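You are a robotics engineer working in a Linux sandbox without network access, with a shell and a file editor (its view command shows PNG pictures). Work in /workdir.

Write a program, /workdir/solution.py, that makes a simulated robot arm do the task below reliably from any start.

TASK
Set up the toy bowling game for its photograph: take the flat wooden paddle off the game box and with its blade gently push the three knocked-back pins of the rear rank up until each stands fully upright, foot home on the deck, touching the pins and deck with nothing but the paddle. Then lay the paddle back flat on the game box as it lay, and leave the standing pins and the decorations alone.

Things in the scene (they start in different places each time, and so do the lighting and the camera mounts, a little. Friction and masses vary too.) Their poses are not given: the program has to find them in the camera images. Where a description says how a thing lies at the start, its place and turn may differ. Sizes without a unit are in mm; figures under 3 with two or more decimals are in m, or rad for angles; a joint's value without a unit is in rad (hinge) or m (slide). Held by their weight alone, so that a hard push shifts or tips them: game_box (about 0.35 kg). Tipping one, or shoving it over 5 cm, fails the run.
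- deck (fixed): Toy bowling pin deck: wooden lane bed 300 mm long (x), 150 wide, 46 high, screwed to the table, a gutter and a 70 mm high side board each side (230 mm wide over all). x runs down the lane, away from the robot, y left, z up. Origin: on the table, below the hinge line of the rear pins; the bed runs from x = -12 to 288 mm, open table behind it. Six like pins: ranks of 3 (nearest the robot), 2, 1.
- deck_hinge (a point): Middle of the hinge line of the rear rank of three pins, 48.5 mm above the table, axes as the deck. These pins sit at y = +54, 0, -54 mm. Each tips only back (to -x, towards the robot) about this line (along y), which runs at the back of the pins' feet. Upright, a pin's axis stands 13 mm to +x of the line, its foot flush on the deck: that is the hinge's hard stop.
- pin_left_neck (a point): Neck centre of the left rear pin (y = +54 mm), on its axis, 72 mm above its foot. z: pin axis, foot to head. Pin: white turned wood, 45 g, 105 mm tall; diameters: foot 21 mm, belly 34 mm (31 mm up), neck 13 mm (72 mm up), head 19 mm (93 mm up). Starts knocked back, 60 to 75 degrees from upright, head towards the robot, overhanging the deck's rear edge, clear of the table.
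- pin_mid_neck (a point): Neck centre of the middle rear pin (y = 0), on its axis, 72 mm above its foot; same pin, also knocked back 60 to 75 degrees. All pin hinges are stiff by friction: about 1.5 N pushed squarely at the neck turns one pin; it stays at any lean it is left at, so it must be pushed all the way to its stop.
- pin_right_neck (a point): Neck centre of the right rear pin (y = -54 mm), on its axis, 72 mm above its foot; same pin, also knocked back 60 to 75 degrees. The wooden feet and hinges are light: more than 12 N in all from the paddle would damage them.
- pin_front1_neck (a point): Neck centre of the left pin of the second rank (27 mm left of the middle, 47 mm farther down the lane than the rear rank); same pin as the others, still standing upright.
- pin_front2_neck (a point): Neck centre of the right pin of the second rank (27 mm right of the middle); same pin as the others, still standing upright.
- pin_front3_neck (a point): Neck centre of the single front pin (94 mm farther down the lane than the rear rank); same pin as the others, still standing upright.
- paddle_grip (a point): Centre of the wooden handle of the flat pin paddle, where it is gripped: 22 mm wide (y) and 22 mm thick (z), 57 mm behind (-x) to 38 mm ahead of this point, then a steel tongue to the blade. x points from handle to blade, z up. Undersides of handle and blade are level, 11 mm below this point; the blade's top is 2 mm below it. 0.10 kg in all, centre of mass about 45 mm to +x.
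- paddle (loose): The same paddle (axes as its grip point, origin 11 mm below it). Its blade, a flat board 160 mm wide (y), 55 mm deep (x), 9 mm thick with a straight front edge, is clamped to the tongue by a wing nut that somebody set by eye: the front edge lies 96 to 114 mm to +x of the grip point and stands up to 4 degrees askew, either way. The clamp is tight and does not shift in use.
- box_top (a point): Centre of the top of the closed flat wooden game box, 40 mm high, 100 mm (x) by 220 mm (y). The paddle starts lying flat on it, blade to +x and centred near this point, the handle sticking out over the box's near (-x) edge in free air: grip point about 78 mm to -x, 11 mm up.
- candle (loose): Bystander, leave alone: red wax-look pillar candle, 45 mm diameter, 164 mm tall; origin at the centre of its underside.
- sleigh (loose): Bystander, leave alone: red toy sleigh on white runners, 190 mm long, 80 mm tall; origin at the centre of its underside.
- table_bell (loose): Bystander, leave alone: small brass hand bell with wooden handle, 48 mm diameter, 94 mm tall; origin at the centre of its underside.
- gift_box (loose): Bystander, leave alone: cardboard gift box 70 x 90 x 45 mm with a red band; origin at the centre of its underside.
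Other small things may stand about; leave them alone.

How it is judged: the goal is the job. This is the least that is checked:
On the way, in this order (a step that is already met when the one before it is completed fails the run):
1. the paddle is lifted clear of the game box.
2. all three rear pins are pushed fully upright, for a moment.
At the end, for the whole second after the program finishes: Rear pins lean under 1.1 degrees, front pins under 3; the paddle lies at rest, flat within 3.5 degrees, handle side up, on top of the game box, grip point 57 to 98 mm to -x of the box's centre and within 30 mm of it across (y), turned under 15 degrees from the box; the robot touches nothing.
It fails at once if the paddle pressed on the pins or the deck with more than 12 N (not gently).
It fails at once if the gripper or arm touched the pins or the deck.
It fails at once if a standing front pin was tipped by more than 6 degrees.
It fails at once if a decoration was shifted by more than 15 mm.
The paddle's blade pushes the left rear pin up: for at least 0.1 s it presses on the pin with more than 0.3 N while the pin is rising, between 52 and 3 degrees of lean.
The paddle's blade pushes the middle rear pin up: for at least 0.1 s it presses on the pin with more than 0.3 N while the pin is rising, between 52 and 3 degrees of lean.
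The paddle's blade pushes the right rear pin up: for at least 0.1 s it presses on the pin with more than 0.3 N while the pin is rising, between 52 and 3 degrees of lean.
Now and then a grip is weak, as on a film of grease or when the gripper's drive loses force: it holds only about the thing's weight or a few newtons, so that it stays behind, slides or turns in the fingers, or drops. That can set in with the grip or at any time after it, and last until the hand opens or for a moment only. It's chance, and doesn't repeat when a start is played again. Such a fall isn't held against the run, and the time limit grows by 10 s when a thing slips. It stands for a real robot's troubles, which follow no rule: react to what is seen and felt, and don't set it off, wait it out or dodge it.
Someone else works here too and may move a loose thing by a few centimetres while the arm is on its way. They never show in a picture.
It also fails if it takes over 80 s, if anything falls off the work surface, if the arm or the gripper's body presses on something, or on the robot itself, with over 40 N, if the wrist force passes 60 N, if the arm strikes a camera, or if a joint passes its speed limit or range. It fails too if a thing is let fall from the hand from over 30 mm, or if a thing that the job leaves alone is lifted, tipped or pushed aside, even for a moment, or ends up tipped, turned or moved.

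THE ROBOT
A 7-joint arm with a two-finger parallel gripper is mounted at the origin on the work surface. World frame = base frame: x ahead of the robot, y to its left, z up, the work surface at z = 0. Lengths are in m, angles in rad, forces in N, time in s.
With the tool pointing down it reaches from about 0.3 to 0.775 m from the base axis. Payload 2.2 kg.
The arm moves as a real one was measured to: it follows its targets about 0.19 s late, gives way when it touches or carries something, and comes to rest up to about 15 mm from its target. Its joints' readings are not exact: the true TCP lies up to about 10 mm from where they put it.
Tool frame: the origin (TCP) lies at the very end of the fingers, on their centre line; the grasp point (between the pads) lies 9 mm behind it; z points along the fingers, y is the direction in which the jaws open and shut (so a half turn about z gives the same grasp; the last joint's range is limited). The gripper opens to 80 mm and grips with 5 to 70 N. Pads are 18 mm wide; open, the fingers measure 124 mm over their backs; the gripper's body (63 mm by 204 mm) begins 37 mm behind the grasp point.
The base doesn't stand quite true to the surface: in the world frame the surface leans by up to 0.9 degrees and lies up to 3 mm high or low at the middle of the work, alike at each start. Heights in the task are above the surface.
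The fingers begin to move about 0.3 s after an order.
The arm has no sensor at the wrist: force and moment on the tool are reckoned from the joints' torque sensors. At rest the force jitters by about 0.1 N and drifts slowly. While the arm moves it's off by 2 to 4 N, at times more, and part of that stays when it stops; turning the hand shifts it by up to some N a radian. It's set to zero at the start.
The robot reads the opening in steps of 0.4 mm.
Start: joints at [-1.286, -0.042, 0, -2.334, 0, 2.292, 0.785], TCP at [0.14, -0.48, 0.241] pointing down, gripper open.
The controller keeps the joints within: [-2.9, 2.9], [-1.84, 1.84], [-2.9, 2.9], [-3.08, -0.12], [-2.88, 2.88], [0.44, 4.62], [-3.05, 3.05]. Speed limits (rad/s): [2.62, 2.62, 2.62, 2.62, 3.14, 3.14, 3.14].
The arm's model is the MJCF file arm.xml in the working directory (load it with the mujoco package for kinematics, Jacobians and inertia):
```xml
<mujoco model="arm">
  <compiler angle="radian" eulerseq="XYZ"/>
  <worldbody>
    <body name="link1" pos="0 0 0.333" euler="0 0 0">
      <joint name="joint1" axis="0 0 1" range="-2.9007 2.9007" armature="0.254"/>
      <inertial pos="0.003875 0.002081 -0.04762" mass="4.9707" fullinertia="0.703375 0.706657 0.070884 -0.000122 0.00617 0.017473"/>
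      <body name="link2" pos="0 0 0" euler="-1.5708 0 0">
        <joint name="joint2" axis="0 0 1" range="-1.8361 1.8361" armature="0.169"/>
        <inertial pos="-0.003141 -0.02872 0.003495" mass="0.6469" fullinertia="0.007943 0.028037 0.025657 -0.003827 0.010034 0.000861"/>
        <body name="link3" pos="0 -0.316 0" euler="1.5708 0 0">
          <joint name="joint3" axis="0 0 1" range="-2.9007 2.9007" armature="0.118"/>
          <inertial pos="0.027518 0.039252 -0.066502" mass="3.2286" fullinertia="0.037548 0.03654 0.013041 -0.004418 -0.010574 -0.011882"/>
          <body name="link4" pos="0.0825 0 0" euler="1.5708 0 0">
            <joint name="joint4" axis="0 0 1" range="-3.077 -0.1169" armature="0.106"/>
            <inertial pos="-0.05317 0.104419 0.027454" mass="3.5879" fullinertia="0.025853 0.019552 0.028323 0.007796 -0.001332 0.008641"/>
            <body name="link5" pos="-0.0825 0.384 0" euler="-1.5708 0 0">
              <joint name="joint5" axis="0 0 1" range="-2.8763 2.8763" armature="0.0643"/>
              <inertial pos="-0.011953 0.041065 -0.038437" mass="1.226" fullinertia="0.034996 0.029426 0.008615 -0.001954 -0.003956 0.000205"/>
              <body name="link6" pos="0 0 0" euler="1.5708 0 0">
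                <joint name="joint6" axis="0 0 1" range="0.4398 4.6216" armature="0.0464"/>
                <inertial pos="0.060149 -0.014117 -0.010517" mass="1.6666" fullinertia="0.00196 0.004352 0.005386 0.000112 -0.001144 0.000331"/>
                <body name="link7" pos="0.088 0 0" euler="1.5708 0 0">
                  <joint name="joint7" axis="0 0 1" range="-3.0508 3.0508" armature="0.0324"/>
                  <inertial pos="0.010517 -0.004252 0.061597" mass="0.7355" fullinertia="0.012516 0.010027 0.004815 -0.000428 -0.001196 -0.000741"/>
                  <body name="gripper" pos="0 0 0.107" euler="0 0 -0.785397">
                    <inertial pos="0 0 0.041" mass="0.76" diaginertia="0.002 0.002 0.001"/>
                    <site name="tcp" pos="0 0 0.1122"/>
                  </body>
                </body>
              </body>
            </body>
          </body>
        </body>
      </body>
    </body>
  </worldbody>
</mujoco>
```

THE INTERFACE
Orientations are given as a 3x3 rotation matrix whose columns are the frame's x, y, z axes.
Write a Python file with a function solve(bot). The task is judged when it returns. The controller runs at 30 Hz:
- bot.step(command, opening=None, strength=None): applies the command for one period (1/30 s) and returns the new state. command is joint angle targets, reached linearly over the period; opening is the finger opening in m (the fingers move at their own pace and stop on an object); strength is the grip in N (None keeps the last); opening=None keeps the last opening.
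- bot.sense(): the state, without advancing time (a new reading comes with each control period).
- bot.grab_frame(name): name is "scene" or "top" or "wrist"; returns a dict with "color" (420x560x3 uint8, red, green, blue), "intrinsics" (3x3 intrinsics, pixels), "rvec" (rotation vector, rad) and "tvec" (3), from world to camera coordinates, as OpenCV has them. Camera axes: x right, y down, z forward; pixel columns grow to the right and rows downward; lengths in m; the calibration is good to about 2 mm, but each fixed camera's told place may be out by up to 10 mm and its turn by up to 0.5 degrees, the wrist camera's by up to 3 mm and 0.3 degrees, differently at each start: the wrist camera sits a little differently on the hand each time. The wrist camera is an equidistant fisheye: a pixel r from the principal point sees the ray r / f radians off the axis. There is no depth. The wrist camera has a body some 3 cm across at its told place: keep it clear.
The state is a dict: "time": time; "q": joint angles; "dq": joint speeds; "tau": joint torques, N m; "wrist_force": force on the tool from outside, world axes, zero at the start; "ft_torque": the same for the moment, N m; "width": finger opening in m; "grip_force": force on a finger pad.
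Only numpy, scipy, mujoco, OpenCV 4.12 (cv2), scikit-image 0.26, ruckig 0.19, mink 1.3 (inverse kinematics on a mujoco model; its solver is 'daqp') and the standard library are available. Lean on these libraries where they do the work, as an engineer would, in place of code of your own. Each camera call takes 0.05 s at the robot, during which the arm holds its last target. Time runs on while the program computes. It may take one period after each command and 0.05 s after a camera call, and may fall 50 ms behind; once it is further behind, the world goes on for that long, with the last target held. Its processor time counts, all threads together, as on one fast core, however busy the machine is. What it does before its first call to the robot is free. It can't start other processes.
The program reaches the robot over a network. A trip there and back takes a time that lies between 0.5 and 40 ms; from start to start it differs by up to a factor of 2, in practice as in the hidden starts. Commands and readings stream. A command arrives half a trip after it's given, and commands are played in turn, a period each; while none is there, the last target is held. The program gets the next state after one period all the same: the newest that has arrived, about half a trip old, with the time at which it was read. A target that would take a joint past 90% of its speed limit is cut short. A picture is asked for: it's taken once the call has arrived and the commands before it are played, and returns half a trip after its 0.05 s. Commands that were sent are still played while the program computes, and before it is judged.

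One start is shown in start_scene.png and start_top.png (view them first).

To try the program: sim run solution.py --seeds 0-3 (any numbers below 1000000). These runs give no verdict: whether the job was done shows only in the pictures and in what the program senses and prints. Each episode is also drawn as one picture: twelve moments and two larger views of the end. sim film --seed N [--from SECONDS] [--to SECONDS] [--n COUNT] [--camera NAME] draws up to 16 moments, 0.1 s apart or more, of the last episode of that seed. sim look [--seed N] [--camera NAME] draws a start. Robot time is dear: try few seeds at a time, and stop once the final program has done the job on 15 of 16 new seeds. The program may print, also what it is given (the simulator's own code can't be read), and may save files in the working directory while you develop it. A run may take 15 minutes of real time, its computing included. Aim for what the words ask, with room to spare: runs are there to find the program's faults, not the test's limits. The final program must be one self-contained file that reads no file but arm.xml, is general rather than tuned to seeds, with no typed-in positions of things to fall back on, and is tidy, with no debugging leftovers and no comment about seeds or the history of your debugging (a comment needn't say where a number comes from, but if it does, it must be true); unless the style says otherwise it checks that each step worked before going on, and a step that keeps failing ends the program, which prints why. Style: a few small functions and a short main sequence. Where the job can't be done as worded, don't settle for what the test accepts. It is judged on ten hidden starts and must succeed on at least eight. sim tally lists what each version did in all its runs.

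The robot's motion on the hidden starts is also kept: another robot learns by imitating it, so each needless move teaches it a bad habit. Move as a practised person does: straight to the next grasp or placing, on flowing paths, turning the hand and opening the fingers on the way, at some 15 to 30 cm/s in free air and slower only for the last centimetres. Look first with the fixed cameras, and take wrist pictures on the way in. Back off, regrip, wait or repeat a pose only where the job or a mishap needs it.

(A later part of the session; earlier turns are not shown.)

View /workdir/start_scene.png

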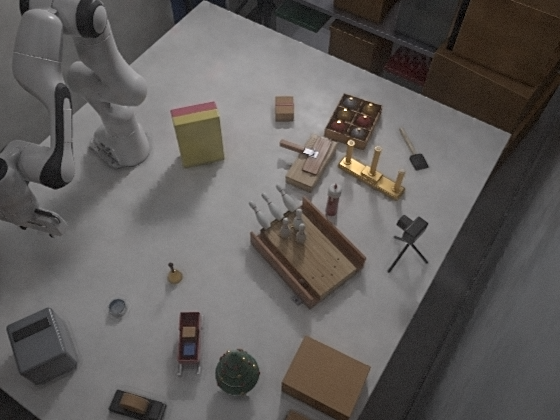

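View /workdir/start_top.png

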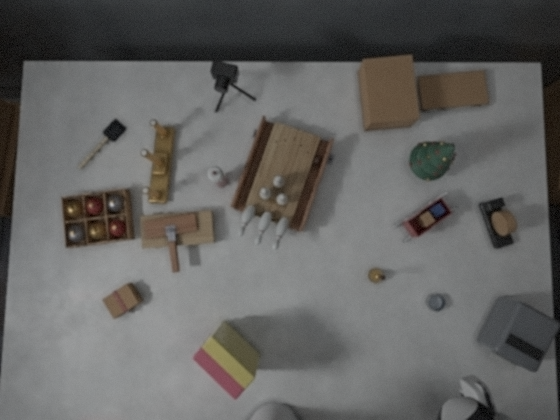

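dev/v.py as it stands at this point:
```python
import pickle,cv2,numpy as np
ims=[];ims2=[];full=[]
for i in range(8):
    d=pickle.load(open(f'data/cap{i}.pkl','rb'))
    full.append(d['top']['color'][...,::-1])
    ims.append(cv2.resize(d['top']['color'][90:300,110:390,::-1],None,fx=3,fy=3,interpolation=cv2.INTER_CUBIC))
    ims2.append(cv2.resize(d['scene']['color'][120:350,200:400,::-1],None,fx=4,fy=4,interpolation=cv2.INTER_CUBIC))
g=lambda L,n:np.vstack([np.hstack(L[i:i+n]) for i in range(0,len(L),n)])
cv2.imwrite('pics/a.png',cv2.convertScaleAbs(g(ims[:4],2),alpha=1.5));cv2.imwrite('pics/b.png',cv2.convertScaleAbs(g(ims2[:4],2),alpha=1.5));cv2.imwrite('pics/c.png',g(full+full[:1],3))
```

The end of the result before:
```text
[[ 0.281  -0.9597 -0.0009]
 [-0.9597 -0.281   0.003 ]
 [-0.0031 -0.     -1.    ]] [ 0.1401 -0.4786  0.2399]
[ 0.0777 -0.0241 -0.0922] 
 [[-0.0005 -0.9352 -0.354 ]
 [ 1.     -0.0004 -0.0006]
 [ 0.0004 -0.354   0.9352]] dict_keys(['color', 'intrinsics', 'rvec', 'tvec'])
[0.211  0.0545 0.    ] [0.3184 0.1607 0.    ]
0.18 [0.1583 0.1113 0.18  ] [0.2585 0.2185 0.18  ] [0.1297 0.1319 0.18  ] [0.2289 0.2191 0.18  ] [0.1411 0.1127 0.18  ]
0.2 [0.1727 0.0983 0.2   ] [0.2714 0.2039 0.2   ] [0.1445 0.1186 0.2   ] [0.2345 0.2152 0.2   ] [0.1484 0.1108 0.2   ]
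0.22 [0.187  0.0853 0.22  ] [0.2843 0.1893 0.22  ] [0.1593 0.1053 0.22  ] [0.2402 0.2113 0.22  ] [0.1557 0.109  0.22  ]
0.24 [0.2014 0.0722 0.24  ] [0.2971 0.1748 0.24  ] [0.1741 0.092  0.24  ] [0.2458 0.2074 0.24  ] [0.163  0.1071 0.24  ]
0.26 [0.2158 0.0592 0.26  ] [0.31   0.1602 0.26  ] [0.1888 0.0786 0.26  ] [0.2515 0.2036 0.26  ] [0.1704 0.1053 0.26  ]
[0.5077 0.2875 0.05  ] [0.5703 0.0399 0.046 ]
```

```bash
cd /workdir; cat > dev/r.py <<'E'
import pickle,cv2,numpy as np
def rect(f,z,x0,x1,y0,y1,res):
    X,Y=np.meshgrid(np.arange(x1,x0,-res),np.arange(y1,y0,-res),indexing='ij')
    P=np.stack([X,Y,X*0+z],-1).reshape(-1,3)
    uv=cv2.projectPoints(P,np.array(f['rvec']),np.array(f['tvec']),f['intrinsics'],None)[0].reshape(*X.shape,2).astype('f4')
    return cv2.remap(f['color'],uv[...,0],uv[...,1],cv2.INTER_CUBIC)[...,::-1]
rows=[]
for i in (1,5,4):
    d=pickle.load(open(f'data/cap{i}.pkl','rb'))
    r=[]
    for n,z in(('top',0),('scene',0),('top',.22),('scene',.22)):
        im=cv2.convertScaleAbs(rect(d[n],z,.1,.6,-.05,.35,.001),alpha=1.5)
        for k in range(0,500,100): cv2.line(im,(0,k),(400,k),(255,0,0))
        for k in range(50,400,100): cv2.line(im,(k,0),(k,500),(255,0,0))
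        r.append(im)
    rows.append(np.hstack(r))
cv2.imwrite('pics/a.png',np.vstack(rows))
E
python dev/r.py
```

View /workdir/pics/a.png

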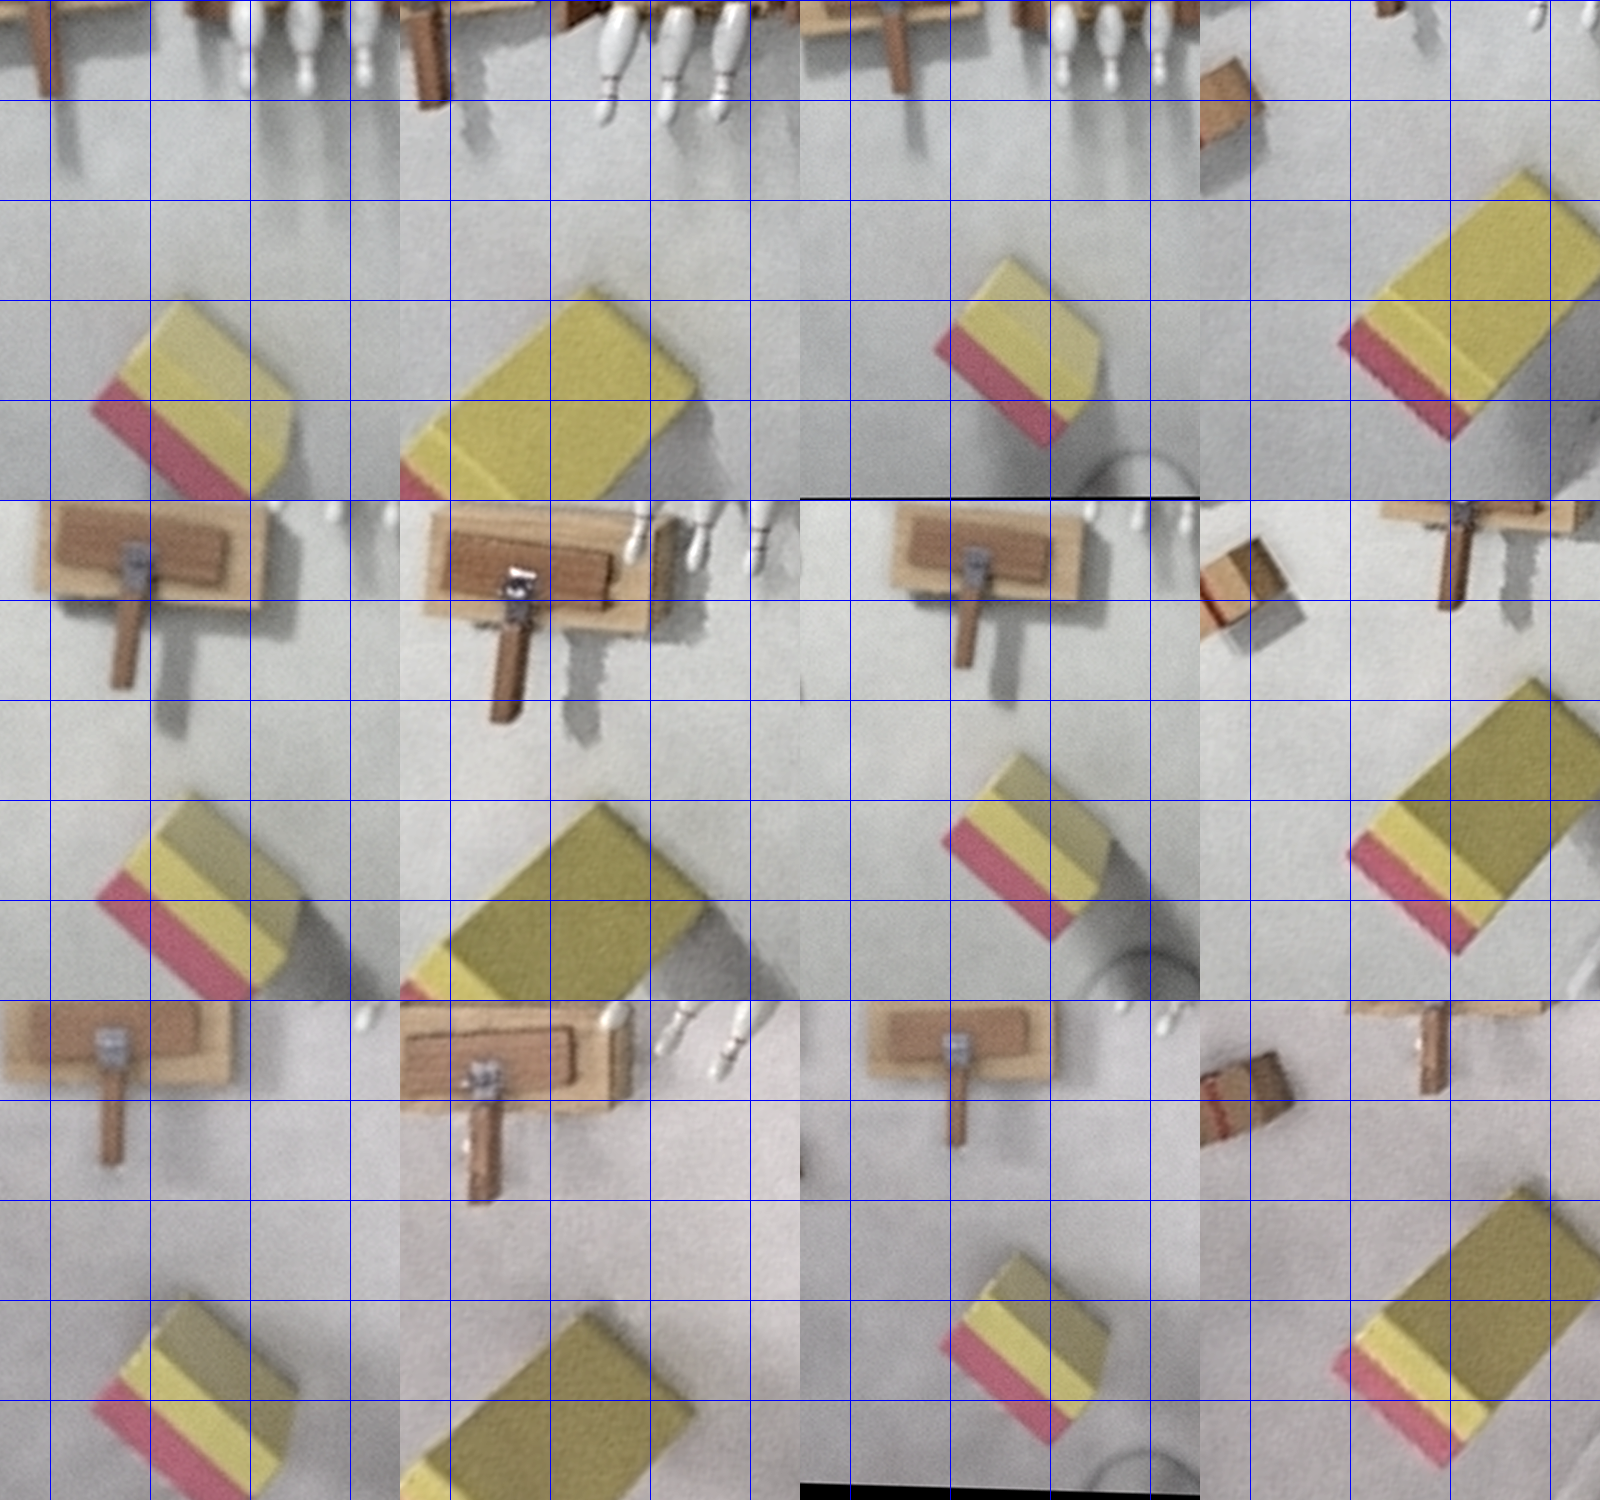

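```bash
cd /workdir; cat > dev/coarse.py <<'E'
import pickle,cv2,numpy as np,time
CELL=0.004
class View:
    def __init__(s,f,fisheye):
        s.rgb=f['color'].astype(np.float32); s.K=np.array(f['intrinsics']); s.R=cv2.Rodrigues(np.array(f['rvec'],float))[0]; s.t=np.array(f['tvec'],float); s.fisheye=fisheye
    def project(s,P):
        c=P@s.R.T+s.t
        if s.fisheye:
            r=np.hypot(c[...,0],c[...,1])+1e-9; k=np.arctan2(r,c[...,2])/r
        else: k=1/c[...,2]
        return c[...,:2]*k[...,None]*s.K[0,0]+s.K[:2,2]
xs=np.arange(.15,1.05,CELL);ys=np.arange(-.65,.65,CELL)
def plan(v,z):
    X,Y=np.meshgrid(xs,ys,indexing='ij');uv=v.project(np.stack([X,Y,X*0+z],-1)).astype('f4')
    im=cv2.remap(v.rgb,uv[...,0],uv[...,1],cv2.INTER_LINEAR)+5
    return (im[...,0]-im[...,2])/im.sum(-1), np.log(im.sum(-1))
# (x0,x1,halfy or y0,y1, chroma, lum)
DECK=[(-.11,.31,-.135,.135,0,0),(-.012,.288,-.115,.115,1,-.9),(-.012,.288,-.075,.075,1,-.2)]+[(-.07,0,y-.013,y+.013,0,.2) for y in(-.054,0,.054)]+[(x-.015,x+.015,y-.015,y+.015,0,.1) for x,y in((.06,.027),(.06,-.027),(.107,0))]
BOX=[(-.155,.07,-.13,.13,0,0),(-.05,.05,-.11,.11,1,-.2),(-.028,.028,-.08,.08,1,-.5),(-.135,-.04,-.011,.011,1,-.5),(-.04,0,-.012,.012,0,-.2)]
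def tmpl(parts,yaw):
    c,s=np.cos(yaw),np.sin(yaw);x0,x1,y0,y1=parts[0][:4];mid=np.array([(x0+x1)/2,0])
    n=int(np.hypot(x1-x0,y1-y0)/2/CELL);g=np.arange(-n,n+1)*CELL;X,Y=np.meshgrid(g,g,indexing='ij')
    x=c*X+s*Y+mid[0];y=-s*X+c*Y;T=np.zeros((2,)+X.shape,'f4')
    ins=lambda p:(x>p[0])&(x<p[1])&(y>p[2])&(y<p[3])
    for p in parts: T[:,ins(p)]=np.array(p[4:])[:,None]
    m=ins(parts[0]);T=(T-T[:,m].mean(1)[:,None,None])*m;T/=np.sqrt((T**2).sum((1,2)))[:,None,None]
    return T.astype('f4'),m.astype('f4'),mid[0]*np.array([c,s])
def find(F,parts):
    best=[]
    for yaw in np.radians(np.arange(-60,61,6)):
        T,m,off=tmpl(parts,yaw);S=0
        for f,t in zip(F,T):
            f=f-f.mean()
            a=cv2.filter2D(f,-1,m);b=cv2.filter2D(f*f,-1,m)
            S=S+cv2.filter2D(f,-1,t)/np.sqrt(np.maximum(b-a*a/m.sum(),1e-3))/2
        i,j=np.unravel_index(S.argmax(),S.shape);best.append((S[i,j],xs[i]-off[0],ys[j]-off[1],yaw))
    return max(best)
if __name__=='__main__':
  np.set_printoptions(precision=3,suppress=True)
  for i in range(8):
    d=pickle.load(open(f'data/cap{i}.pkl','rb'));t=time.time();F=plan(View(d['top'],False),.046)
    print(i,np.array(find(F,DECK)),np.array(find(F,BOX)),time.time()-t)
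E
python dev/coarse.py
```

```text
0 [ 0.805  0.688 -0.113 -0.209] [0.8   0.616 0.259 0.209] 7.877871036529541
1 [0.784 0.594 0.046 0.   ] [0.756 0.628 0.302 0.105] 7.941494464874268
2 [ 0.781  0.672 -0.105 -0.209] [ 0.831  0.632  0.246 -0.105] 8.195431232452393
3 [ 0.844  0.606 -0.11   0.   ] [0.827 0.629 0.23  0.   ] 8.017377614974976
4 [ 0.839  0.679  0.    -0.524] [0.854 0.565 0.226 0.   ] 8.202073574066162
5 [ 0.797  0.667  0.004 -0.105] [ 0.769  0.548  0.202 -0.105] 7.778048992156982
6 [ 0.84   0.632  0.023 -0.209] [0.753 0.642 0.291 0.314] 7.7316529750823975
7 [ 0.843  0.663 -0.009 -0.419] [0.809 0.57  0.287 0.314] 8.107293605804443
```

```bash
cd /workdir; cat > dev/coarse2.py <<'E'
import pickle,cv2,numpy as np,time
from coarse import View,DECK,BOX
cv2.setNumThreads(1)
CELL=.007
def find(v,parts,z,centre=(.55,0),radius=.56,yaws=np.radians(np.arange(-48,49,8))):
    g=np.arange(-radius,radius,CELL);X,Y=np.meshgrid(g+centre[0],g+centre[1],indexing='ij')
    uv=v.project(np.stack([X,Y,X*0+z],-1)).astype('f4')
    im=cv2.remap(cv2.GaussianBlur(v.rgb,(0,0),1),uv[...,0],uv[...,1],cv2.INTER_LINEAR)+5
    F=np.dstack([(im[...,0]-im[...,2])/im.sum(-1)/.15,np.log(im.sum(-1))*1.5])
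    x0,x1,y0,y1=parts[0][:4];x,y=np.meshgrid(np.arange(x0,x1,CELL/3),np.arange(y0,y1,CELL/3),indexing='ij');T=np.zeros(x.shape+(2,),'f4')
    for p in parts: T[(x>p[0])&(x<p[1])&(y>p[2])&(y<p[3])]=p[4],p[5]*1.5
    T=cv2.resize(T,None,fx=1/3,fy=1/3,interpolation=cv2.INTER_AREA)
    best=[];c=radius/CELL
    for a in yaws:
        W=cv2.warpAffine(F,cv2.getRotationMatrix2D((c,c),-np.degrees(a),1),F.shape[:2])
        S=cv2.matchTemplate(W,T,cv2.TM_CCOEFF_NORMED);i,j=np.unravel_index(S.argmax(),S.shape)
        u,w=g[i]-x0-CELL/3,g[j]-y0-CELL/3
        best.append((S[i,j],centre[0]+u*np.cos(a)-w*np.sin(a),centre[1]+u*np.sin(a)+w*np.cos(a),a))
    return np.array(max(best))
if __name__=='__main__':
  np.set_printoptions(precision=3,suppress=True)
  for i in range(8):
    d=pickle.load(open(f'data/cap{i}.pkl','rb'));t=time.time();v=View(d['top'],False)
    print(i,find(v,DECK,.046),find(v,BOX,.046),time.time()-t)
E
python dev/coarse2.py; python -c "
import time,numpy as np
t=time.time();s=0
for i in range(3000000): s+=i
print(time.time()-t)"; uptime
```

```text
0 [ 0.801  0.684 -0.125 -0.14 ] [0.843 0.619 0.262 0.279] 0.7274389266967773
1 [0.798 0.595 0.049 0.   ] [0.815 0.633 0.303 0.14 ] 0.593407392501831
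2 [ 0.818  0.671 -0.116 -0.14 ] [ 0.886  0.633  0.245 -0.14 ] 0.5994157791137695
3 [ 0.847  0.609 -0.112  0.   ] [0.873 0.626 0.233 0.   ] 0.5840315818786621
4 [ 0.828  0.672 -0.009 -0.419] [0.904 0.57  0.226 0.   ] 0.6087112426757812
5 [ 0.791  0.667  0.011 -0.14 ] [ 0.801  0.548  0.2   -0.14 ] 0.5817899703979492
6 [ 0.84   0.635  0.033 -0.279] [0.792 0.64  0.29  0.279] 0.6904609203338623
7 [ 0.845  0.659 -0.003 -0.419] [0.835 0.569 0.284 0.279] 0.6950507164001465
0.981346845626831
 06:04:39 up 7 min,  0 users,  load average: 0.59, 0.40, 0.19
```

```bash
cd /workdir; cat > dev/ex1.py <<'E'
import sys;sys.path.insert(0,'/workdir/dev')
import numpy as np,pickle,mujoco,mink,time,hashlib
from ruckig import Ruckig,InputParameter,OutputParameter,Result
from scipy.spatial.transform import Rotation as Rot
from coarse2 import *
M=mujoco.MjModel.from_xml_path('arm.xml')
def Rof(p): return Rot.from_euler('ZYX',[p[3],p[4],np.pi]).as_matrix()
def solve(bot):
    cfg=mink.Configuration(M);task=mink.FrameTask('tcp','site',1,.3,lm_damping=1e-3);post=mink.PostureTask(M,[0,0,.03,0,0,0,0]);post.set_target(np.zeros(7))
    s=bot.sense();cfg.update(s['q']);T=cfg.get_transform_frame_to_world('tcp','site').as_matrix()
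    log=[];pics=[]
    def pic(n): f=bot.grab_frame(n);pics.append((n,f,bot.sense(),len(log)));return f
    v=View(pic('top'),False);pic('scene');t=bot.sense()['time']
    deck=find(v,DECK,.046)[1:];box=find(v,BOX,.046)[1:];print(deck,box,bot.sense()['time']-t)
    otg=Ruckig(5,1/30);I=InputParameter(5);O=OutputParameter(5)
    I.current_position=[*T[:3,3],np.arctan2(T[1,0],T[0,0]),0];I.max_acceleration=[.6]*3+[2]*2;I.max_jerk=[3]*3+[10]*2
    def tick():
        r=otg.update(I,O);O.pass_to_input(I);p=np.array(O.new_position)
        task.set_target(mink.SE3.from_rotation_and_translation(mink.SO3.from_matrix(Rof(p)),p[:3]))
        for _ in range(2): cfg.integrate_inplace(mink.solve_ik(cfg,[task,post],1/30,'daqp',1e-6),1/30)
        s=bot.step(cfg.q);log.append((cfg.q.copy(),p,s));return r
    def go(f,x,y,z,sp=.25,dyaw=0,pitch=0,wait=20):
        c,s=np.cos(f[2]),np.sin(f[2]);I.target_position=[f[0]+c*x-s*y,f[1]+s*x+c*y,z,f[2]+dyaw,pitch];I.max_velocity=[sp]*3+[sp*4]*2
        while tick()==Result.Working: pass
        for _ in range(wait): tick()
        pic('wrist')
    go(deck,-.05,-.1,.26);go(deck,-.02,0,.26);go(deck,-.08,.1,.26)
    go(box,-.058,0,.22);go(box,-.058,0,.14,.1);go(box,-.058,0,.09,.04);go(box,-.058,0,.24)
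    go(deck,-.12,0,.24);go(deck,-.12,0,.18,.1);go(deck,-.09,0,.18,.015);go(deck,-.09,0,.18,.015,.04);go(deck,-.09,0,.18,.015,-.04);go(deck,-.12,0,.18,.03,wait=40)
    pickle.dump((log,pics,deck,box),open(f'/workdir/data/ex1_{deck[0]:.3f}.pkl','wb'))
E
time sim run dev/ex1.py --seeds 1; sim run dev/ex1.py --seeds 0; ls data pics
```

```text
seed 1: ran (29.65 s, 0.15 s of it while the program computed)
  peaks (forces smoothed over 0.04 s; joint_speed as a share of its limit): {'wrist_N': 1.44, 'joint_speed': 0.3}
  printed:
    [0.59466667 0.04866667 0.        ] [0.63327878 0.30320763 0.13962634] 0.15000000000000002
seed 1 drawn, picture: /workdir/pics/film_9_1.png
1 run
seed 0: ran (30.77 s, 0.15 s of it while the program computed)
  peaks (forces smoothed over 0.04 s; joint_speed as a share of its limit): {'wrist_N': 1.2, 'joint_speed': 0.25}
  printed:
    [ 0.68355055 -0.12513781 -0.13962634] [0.61916333 0.26187527 0.27925268] 0.15000000000000002
seed 0 drawn, picture: /workdir/pics/film_10_0.png
1 run
data:
cap0.pkl
cap1.pkl
cap2.pkl
cap3.pkl
cap4.pkl
cap5.pkl
cap6.pkl
cap7.pkl
ex1_0.595.pkl
ex1_0.684.pkl

pics:
a.png
b.png
c.png
film_10_0.png
film_9_1.png
look_1.png
look_2.png
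look_3.png
look_4.png

real	1m49.377s
user	0m0.089s
sys	0m0.030s
```

```bash
cd /workdir; cat > dev/v.py <<'E'
import pickle,cv2,numpy as np
ims=[]
for f in('0.595','0.684'):
    log,pics,deck,box=pickle.load(open(f'data/ex1_{f}.pkl','rb'))
    ims+=[pics[i][1]['color'][...,::-1] for i in (2,3,5,6,7,10)]
g=lambda L,n:np.vstack([np.hstack(L[i:i+n]) for i in range(0,len(L),n)])
cv2.imwrite('pics/a.png',cv2.convertScaleAbs(g(ims,3),alpha=1.4))
E
python dev/v.py; python -c "import matplotlib"
```

View /workdir/pics/a.png

View /workdir/pics/film_9_1.png

```text
Traceback (most recent call last):
  File "<string>", line 1, in <module>
    import matplotlib
ModuleNotFoundError: No module named 'matplotlib'
```

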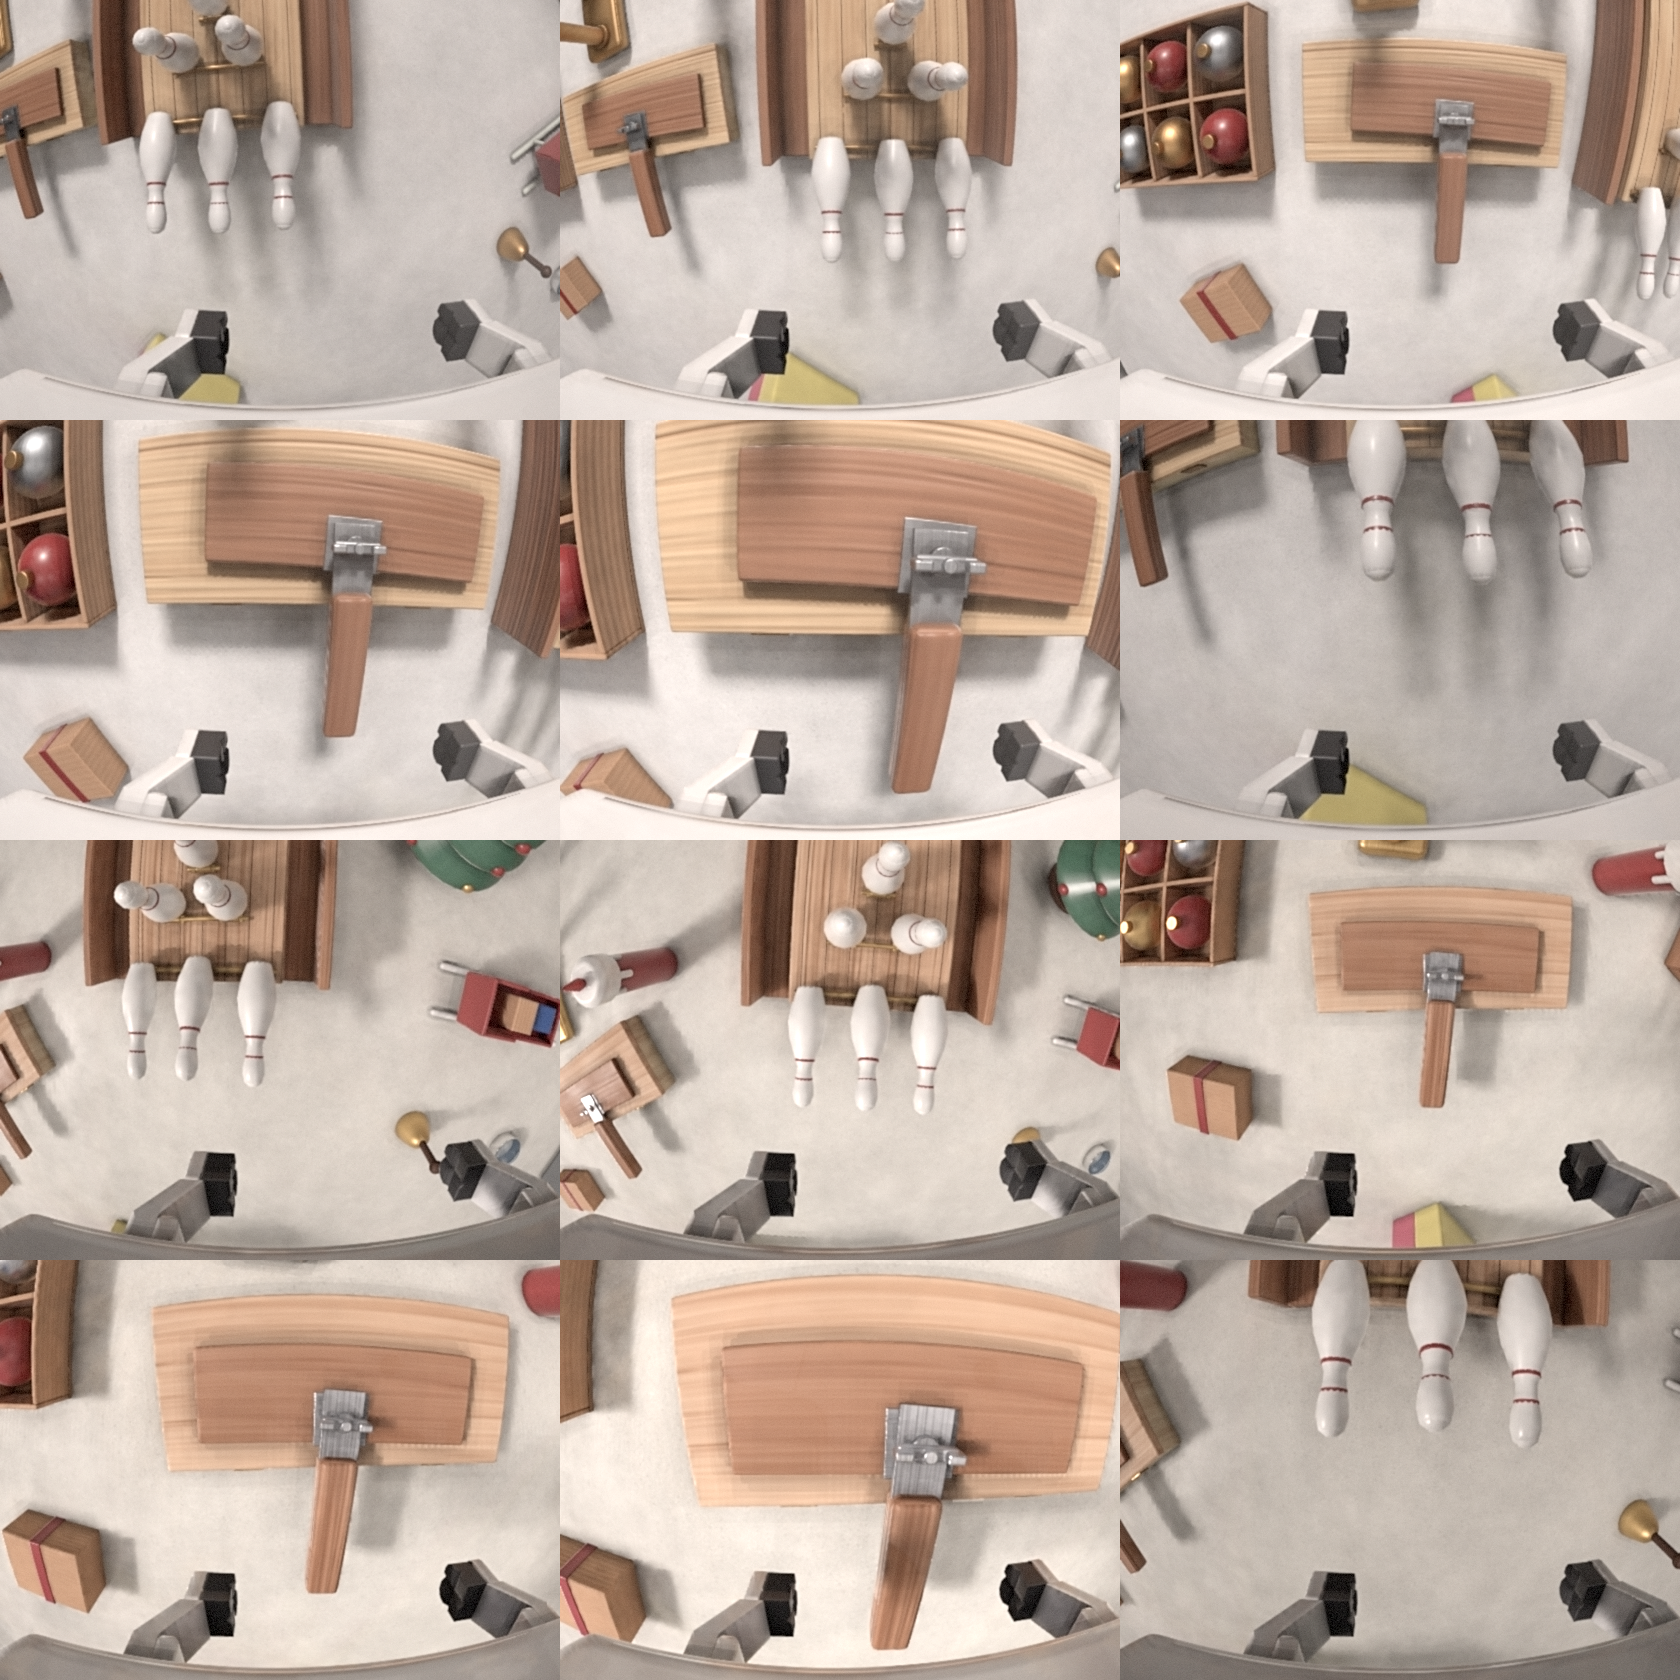

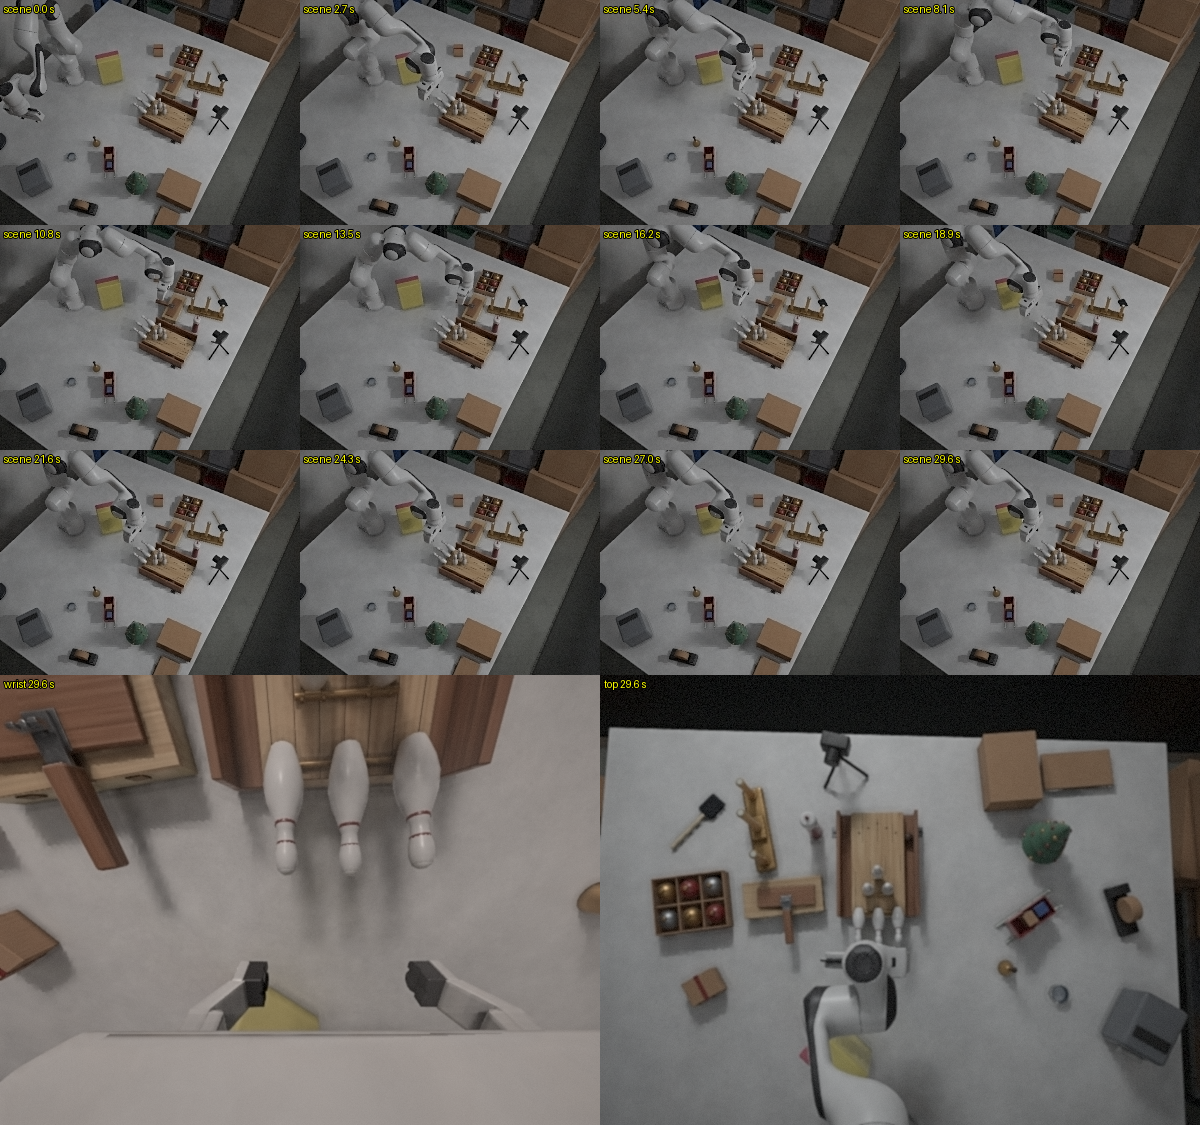

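```bash
cd /workdir; cat > dev/plot.py <<'E'
import cv2,numpy as np
COL=[(0,0,220),(0,150,0),(220,0,0),(0,160,220),(200,0,200),(160,160,0),(0,0,0),(128,128,128)]
def plot(t,panels,fn,W=1600,H=230):
    out=[]
    for name,Y in panels:
        Y=np.asarray(Y,float).reshape(len(t),-1);im=np.full((H,W,3),255,'u1');lo,hi=np.nanmin(Y),np.nanmax(Y);hi+=1e-9
        X=(60+(t-t[0])/(t[-1]-t[0])*(W-70));f=lambda y:H-15-(y-lo)/(hi-lo)*(H-30)
        st=10**np.floor(np.log10((hi-lo)/2));st*=2 if (hi-lo)/st>10 else 1
        for y in np.arange(np.ceil(lo/st)*st,hi,st):
            cv2.line(im,(60,int(f(y))),(W,int(f(y))),(220,)*3);cv2.putText(im,f'{y:.4g}' if abs(y)>1e-9 else '0',(0,int(f(y))+4),0,.4,(0,0,0))
        for s in np.arange(np.ceil(t[0]),t[-1]):
            x=int(np.interp(s,t,X));cv2.line(im,(x,0),(x,H),(220,)*3);cv2.putText(im,f'{s:.0f}',(x,H-2),0,.4,(0,0,0))
        for k in range(Y.shape[1]): cv2.polylines(im,[np.c_[X,f(Y[:,k])].astype('i4')],False,COL[k],1,cv2.LINE_AA)
        cv2.putText(im,name,(70,14),0,.5,(0,0,0));out.append(im)
    cv2.imwrite(fn,np.vstack(out))
E
cat > dev/an1.py <<'E'
import pickle,numpy as np,mujoco
from plot import plot
np.set_printoptions(precision=4,suppress=True,linewidth=150)
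M=mujoco.MjModel.from_xml_path('arm.xml');D=mujoco.MjData(M)
def fk(q): D.qpos[:]=q;mujoco.mj_kinematics(M,D);R=D.site_xmat[0].reshape(3,3);return [*D.site_xpos[0],np.arctan2(R[1,0],R[0,0]),-R[2,0],R[2,1]]
for f in('0.684','0.595'):
    log,pics,deck,box=pickle.load(open(f'data/ex1_{f}.pkl','rb'))
    t=np.array([l[2]['time'] for l in log]);qc=np.array([l[0] for l in log]);q=np.array([l[2]['q'] for l in log]);dq=np.array([l[2]['dq'] for l in log]);F=np.array([l[2]['wrist_force'] for l in log]);T=np.array([l[2]['ft_torque'] for l in log])
    for j in range(7):
        best=None
        for d in range(0,6):
            e=qc[:len(q)-d,j]-q[d:,j];v=dq[d:,j];m=abs(v)>.015;a=np.gradient(v)*30
            if m.sum()<10: continue
            A=np.c_[v,np.sign(v),np.ones_like(v),a][m];c=np.linalg.lstsq(A,e[m],rcond=None)[0];r=(A@c-e[m]).std()
            if d==0: print(j,d,c,r,m.sum())
    P=np.array([fk(x) for x in q]);Pc=np.array([fk(x) for x in qc])
plot(t,[('pos',Pc[:,:3]),('err mm',np.clip((P-Pc)[:,:3]*1e3,-20,20)),('ang err deg',np.clip(np.degrees(P-Pc)[:,3:],-3,3)),('qerr mrad',np.clip((qc-q)*1e3,-40,40)),('dq',np.clip(dq,-.1,.1)),('F',F),('T',T)],'pics/a.png')
E
python dev/an1.py
```

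View /workdir/pics/a.png

```text
0 0 [0.1829 0.0101 0.0012 0.0205] 0.00418431362126272 215
1 0 [ 0.2131  0.0174 -0.0066  0.0291] 0.009512646538935904 375
2 0 [ 0.1958 -0.0067 -0.0038  0.0235] 0.0013369721170076528 22
3 0 [0.2665 0.0182 0.0049 0.0218] 0.01108940232836456 340
5 0 [ 0.1713  0.03   -0.0075  0.0178] 0.00465048778753506 271
6 0 [ 0.1859  0.0133 -0.0022  0.0175] 0.005413658572824802 216
0 0 [0.1796 0.0102 0.004  0.0185] 0.0047710741772273935 178
1 0 [ 0.2213  0.0162 -0.0076  0.0287] 0.009281364815893053 381
2 0 [ 0.1166 -0.0059 -0.005   0.028 ] 0.001991613924763684 28
3 0 [0.2556 0.0151 0.0044 0.0229] 0.009556060505324957 351
5 0 [ 0.1655  0.0292 -0.0045  0.0163] 0.005317559329586825 210
6 0 [ 0.1748  0.0141 -0.0027  0.0169] 0.004648418739973845 199
```

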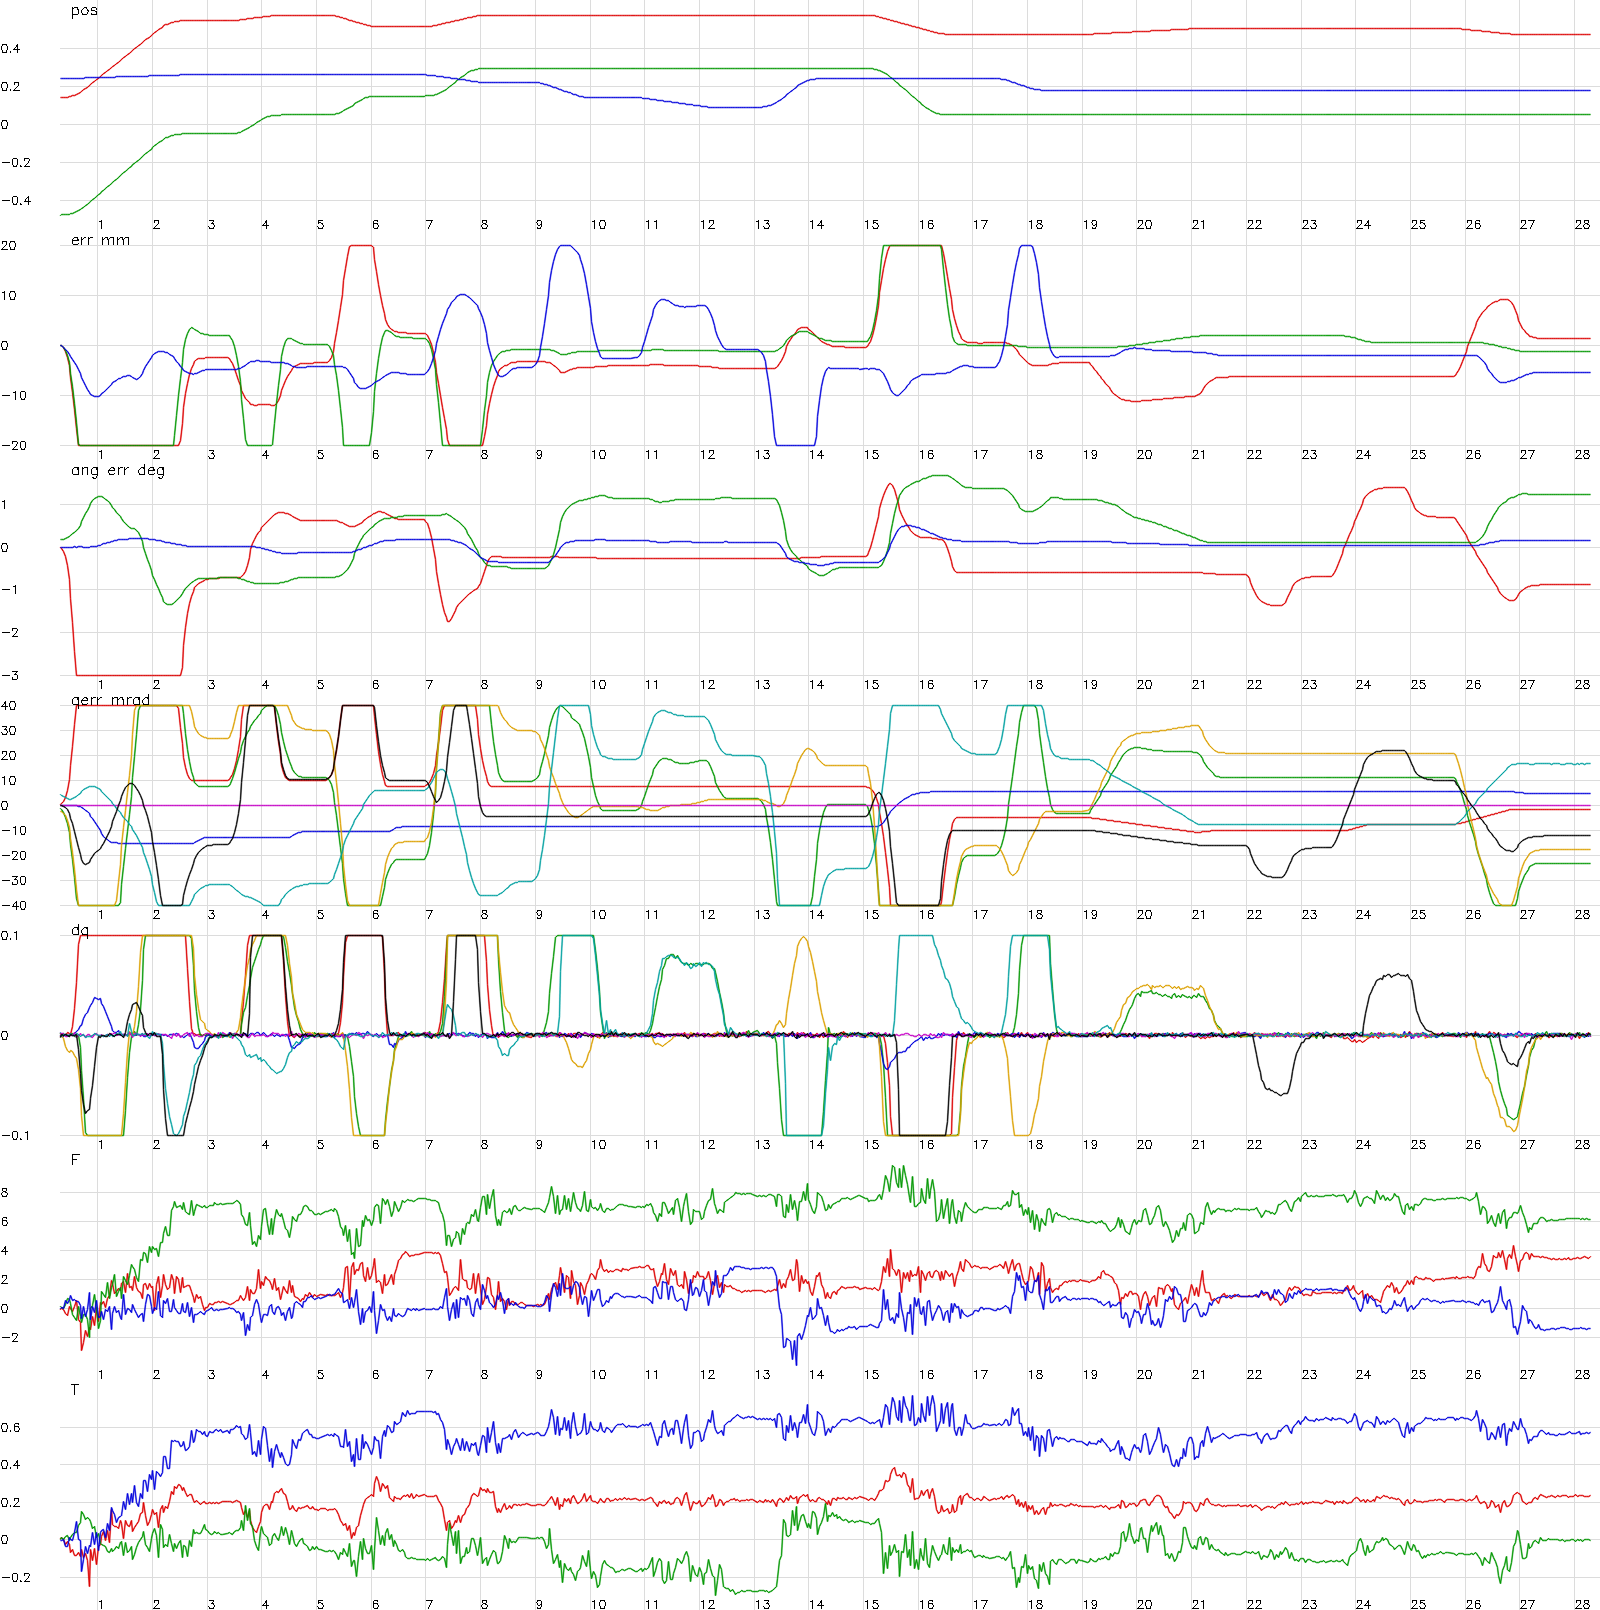

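```bash
cd /workdir; cat > dev/id.py <<'E'
import pickle,numpy as np,mujoco
from scipy.signal import savgol_filter
from scipy.optimize import least_squares
np.set_printoptions(precision=3,suppress=True,linewidth=170)
M=mujoco.MjModel.from_xml_path('arm.xml');M.opt.gravity[:]=0;D=mujoco.MjData(M)
for f in('0.684','0.595'):
  log,pics,deck,box=pickle.load(open(f'data/ex1_{f}.pkl','rb'))
  t=np.array([l[2]['time'] for l in log]);qc=np.array([l[0] for l in log]);q=np.array([l[2]['q'] for l in log]);dq=np.array([l[2]['dq'] for l in log])
  a=savgol_filter(dq,5,2,deriv=1,delta=1/30,axis=0);J=[];tau=[]
  for i in range(len(t)):
    D.qpos[:]=q[i];D.qvel[:]=dq[i];mujoco.mj_forward(M,D);j=np.zeros((6,7));mujoco.mj_jacSite(M,D,j[:3],j[3:],0)
    r=np.zeros(7);mujoco.mj_mulM(M,D,r,a[i]);tau.append(r);J.append(j)
  J=np.array(J);tau=np.array(tau);m=abs(dq)>.02
  k=np.arange(len(t))
  def res(p):
    Kx=np.repeat(p[:2],3);Dx=np.repeat(p[2:4],3);Kq,Dq,fc,b=p[4:32].reshape(4,7);d=p[32]
    e=np.stack([np.interp(k-d,k,qc[:,j]) for j in range(7)],1)-q
    Jf=J.copy();ax=np.einsum('nij,nj->ni',Jf,e)*Kx-np.einsum('nij,nj->ni',Jf,dq)*Dx
    r=np.einsum('nij,ni->nj',Jf,ax)+Kq*e-Dq*dq-fc*np.sign(dq)-b-tau
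    return np.r_[r[m],(p-p0)/(abs(p0)+.3)*.15]
  p0=np.r_[750,15,37,2,40,30,50,25,35,25,10,4,6,5,5,3,2,1,np.full(7,.5),np.zeros(7),1]
  s=least_squares(res,p0,loss='soft_l1',f_scale=.1);p=s.x;print(p[:4],p[32],'\n',p[4:32].reshape(4,7),res(p).std())
E
python dev/id.py
```

```text
[304.659   5.005  28.156   0.755] 2.290893449518299 
 [[77.718 46.677 48.999  9.804 35.    38.38   5.609]
 [10.424  8.418  5.737  3.239  3.     4.505  0.732]
 [ 0.99   1.146  0.178  0.483  0.5    0.965  0.131]
 [ 0.109 -1.228 -0.212  0.817 -0.     0.12  -0.011]] 0.11692724284042662
[245.93    5.271  26.248   0.861] 1.471872316873393 
 [[55.186 40.118 53.357  6.608 35.    25.923  4.239]
 [ 8.384  7.814  3.164  2.748  3.     3.463  0.623]
 [ 0.877  0.887  0.152  0.374  0.5    0.677  0.121]
 [ 0.292 -0.943 -0.354  0.646  0.     0.137 -0.011]] 0.15323254005748563
```

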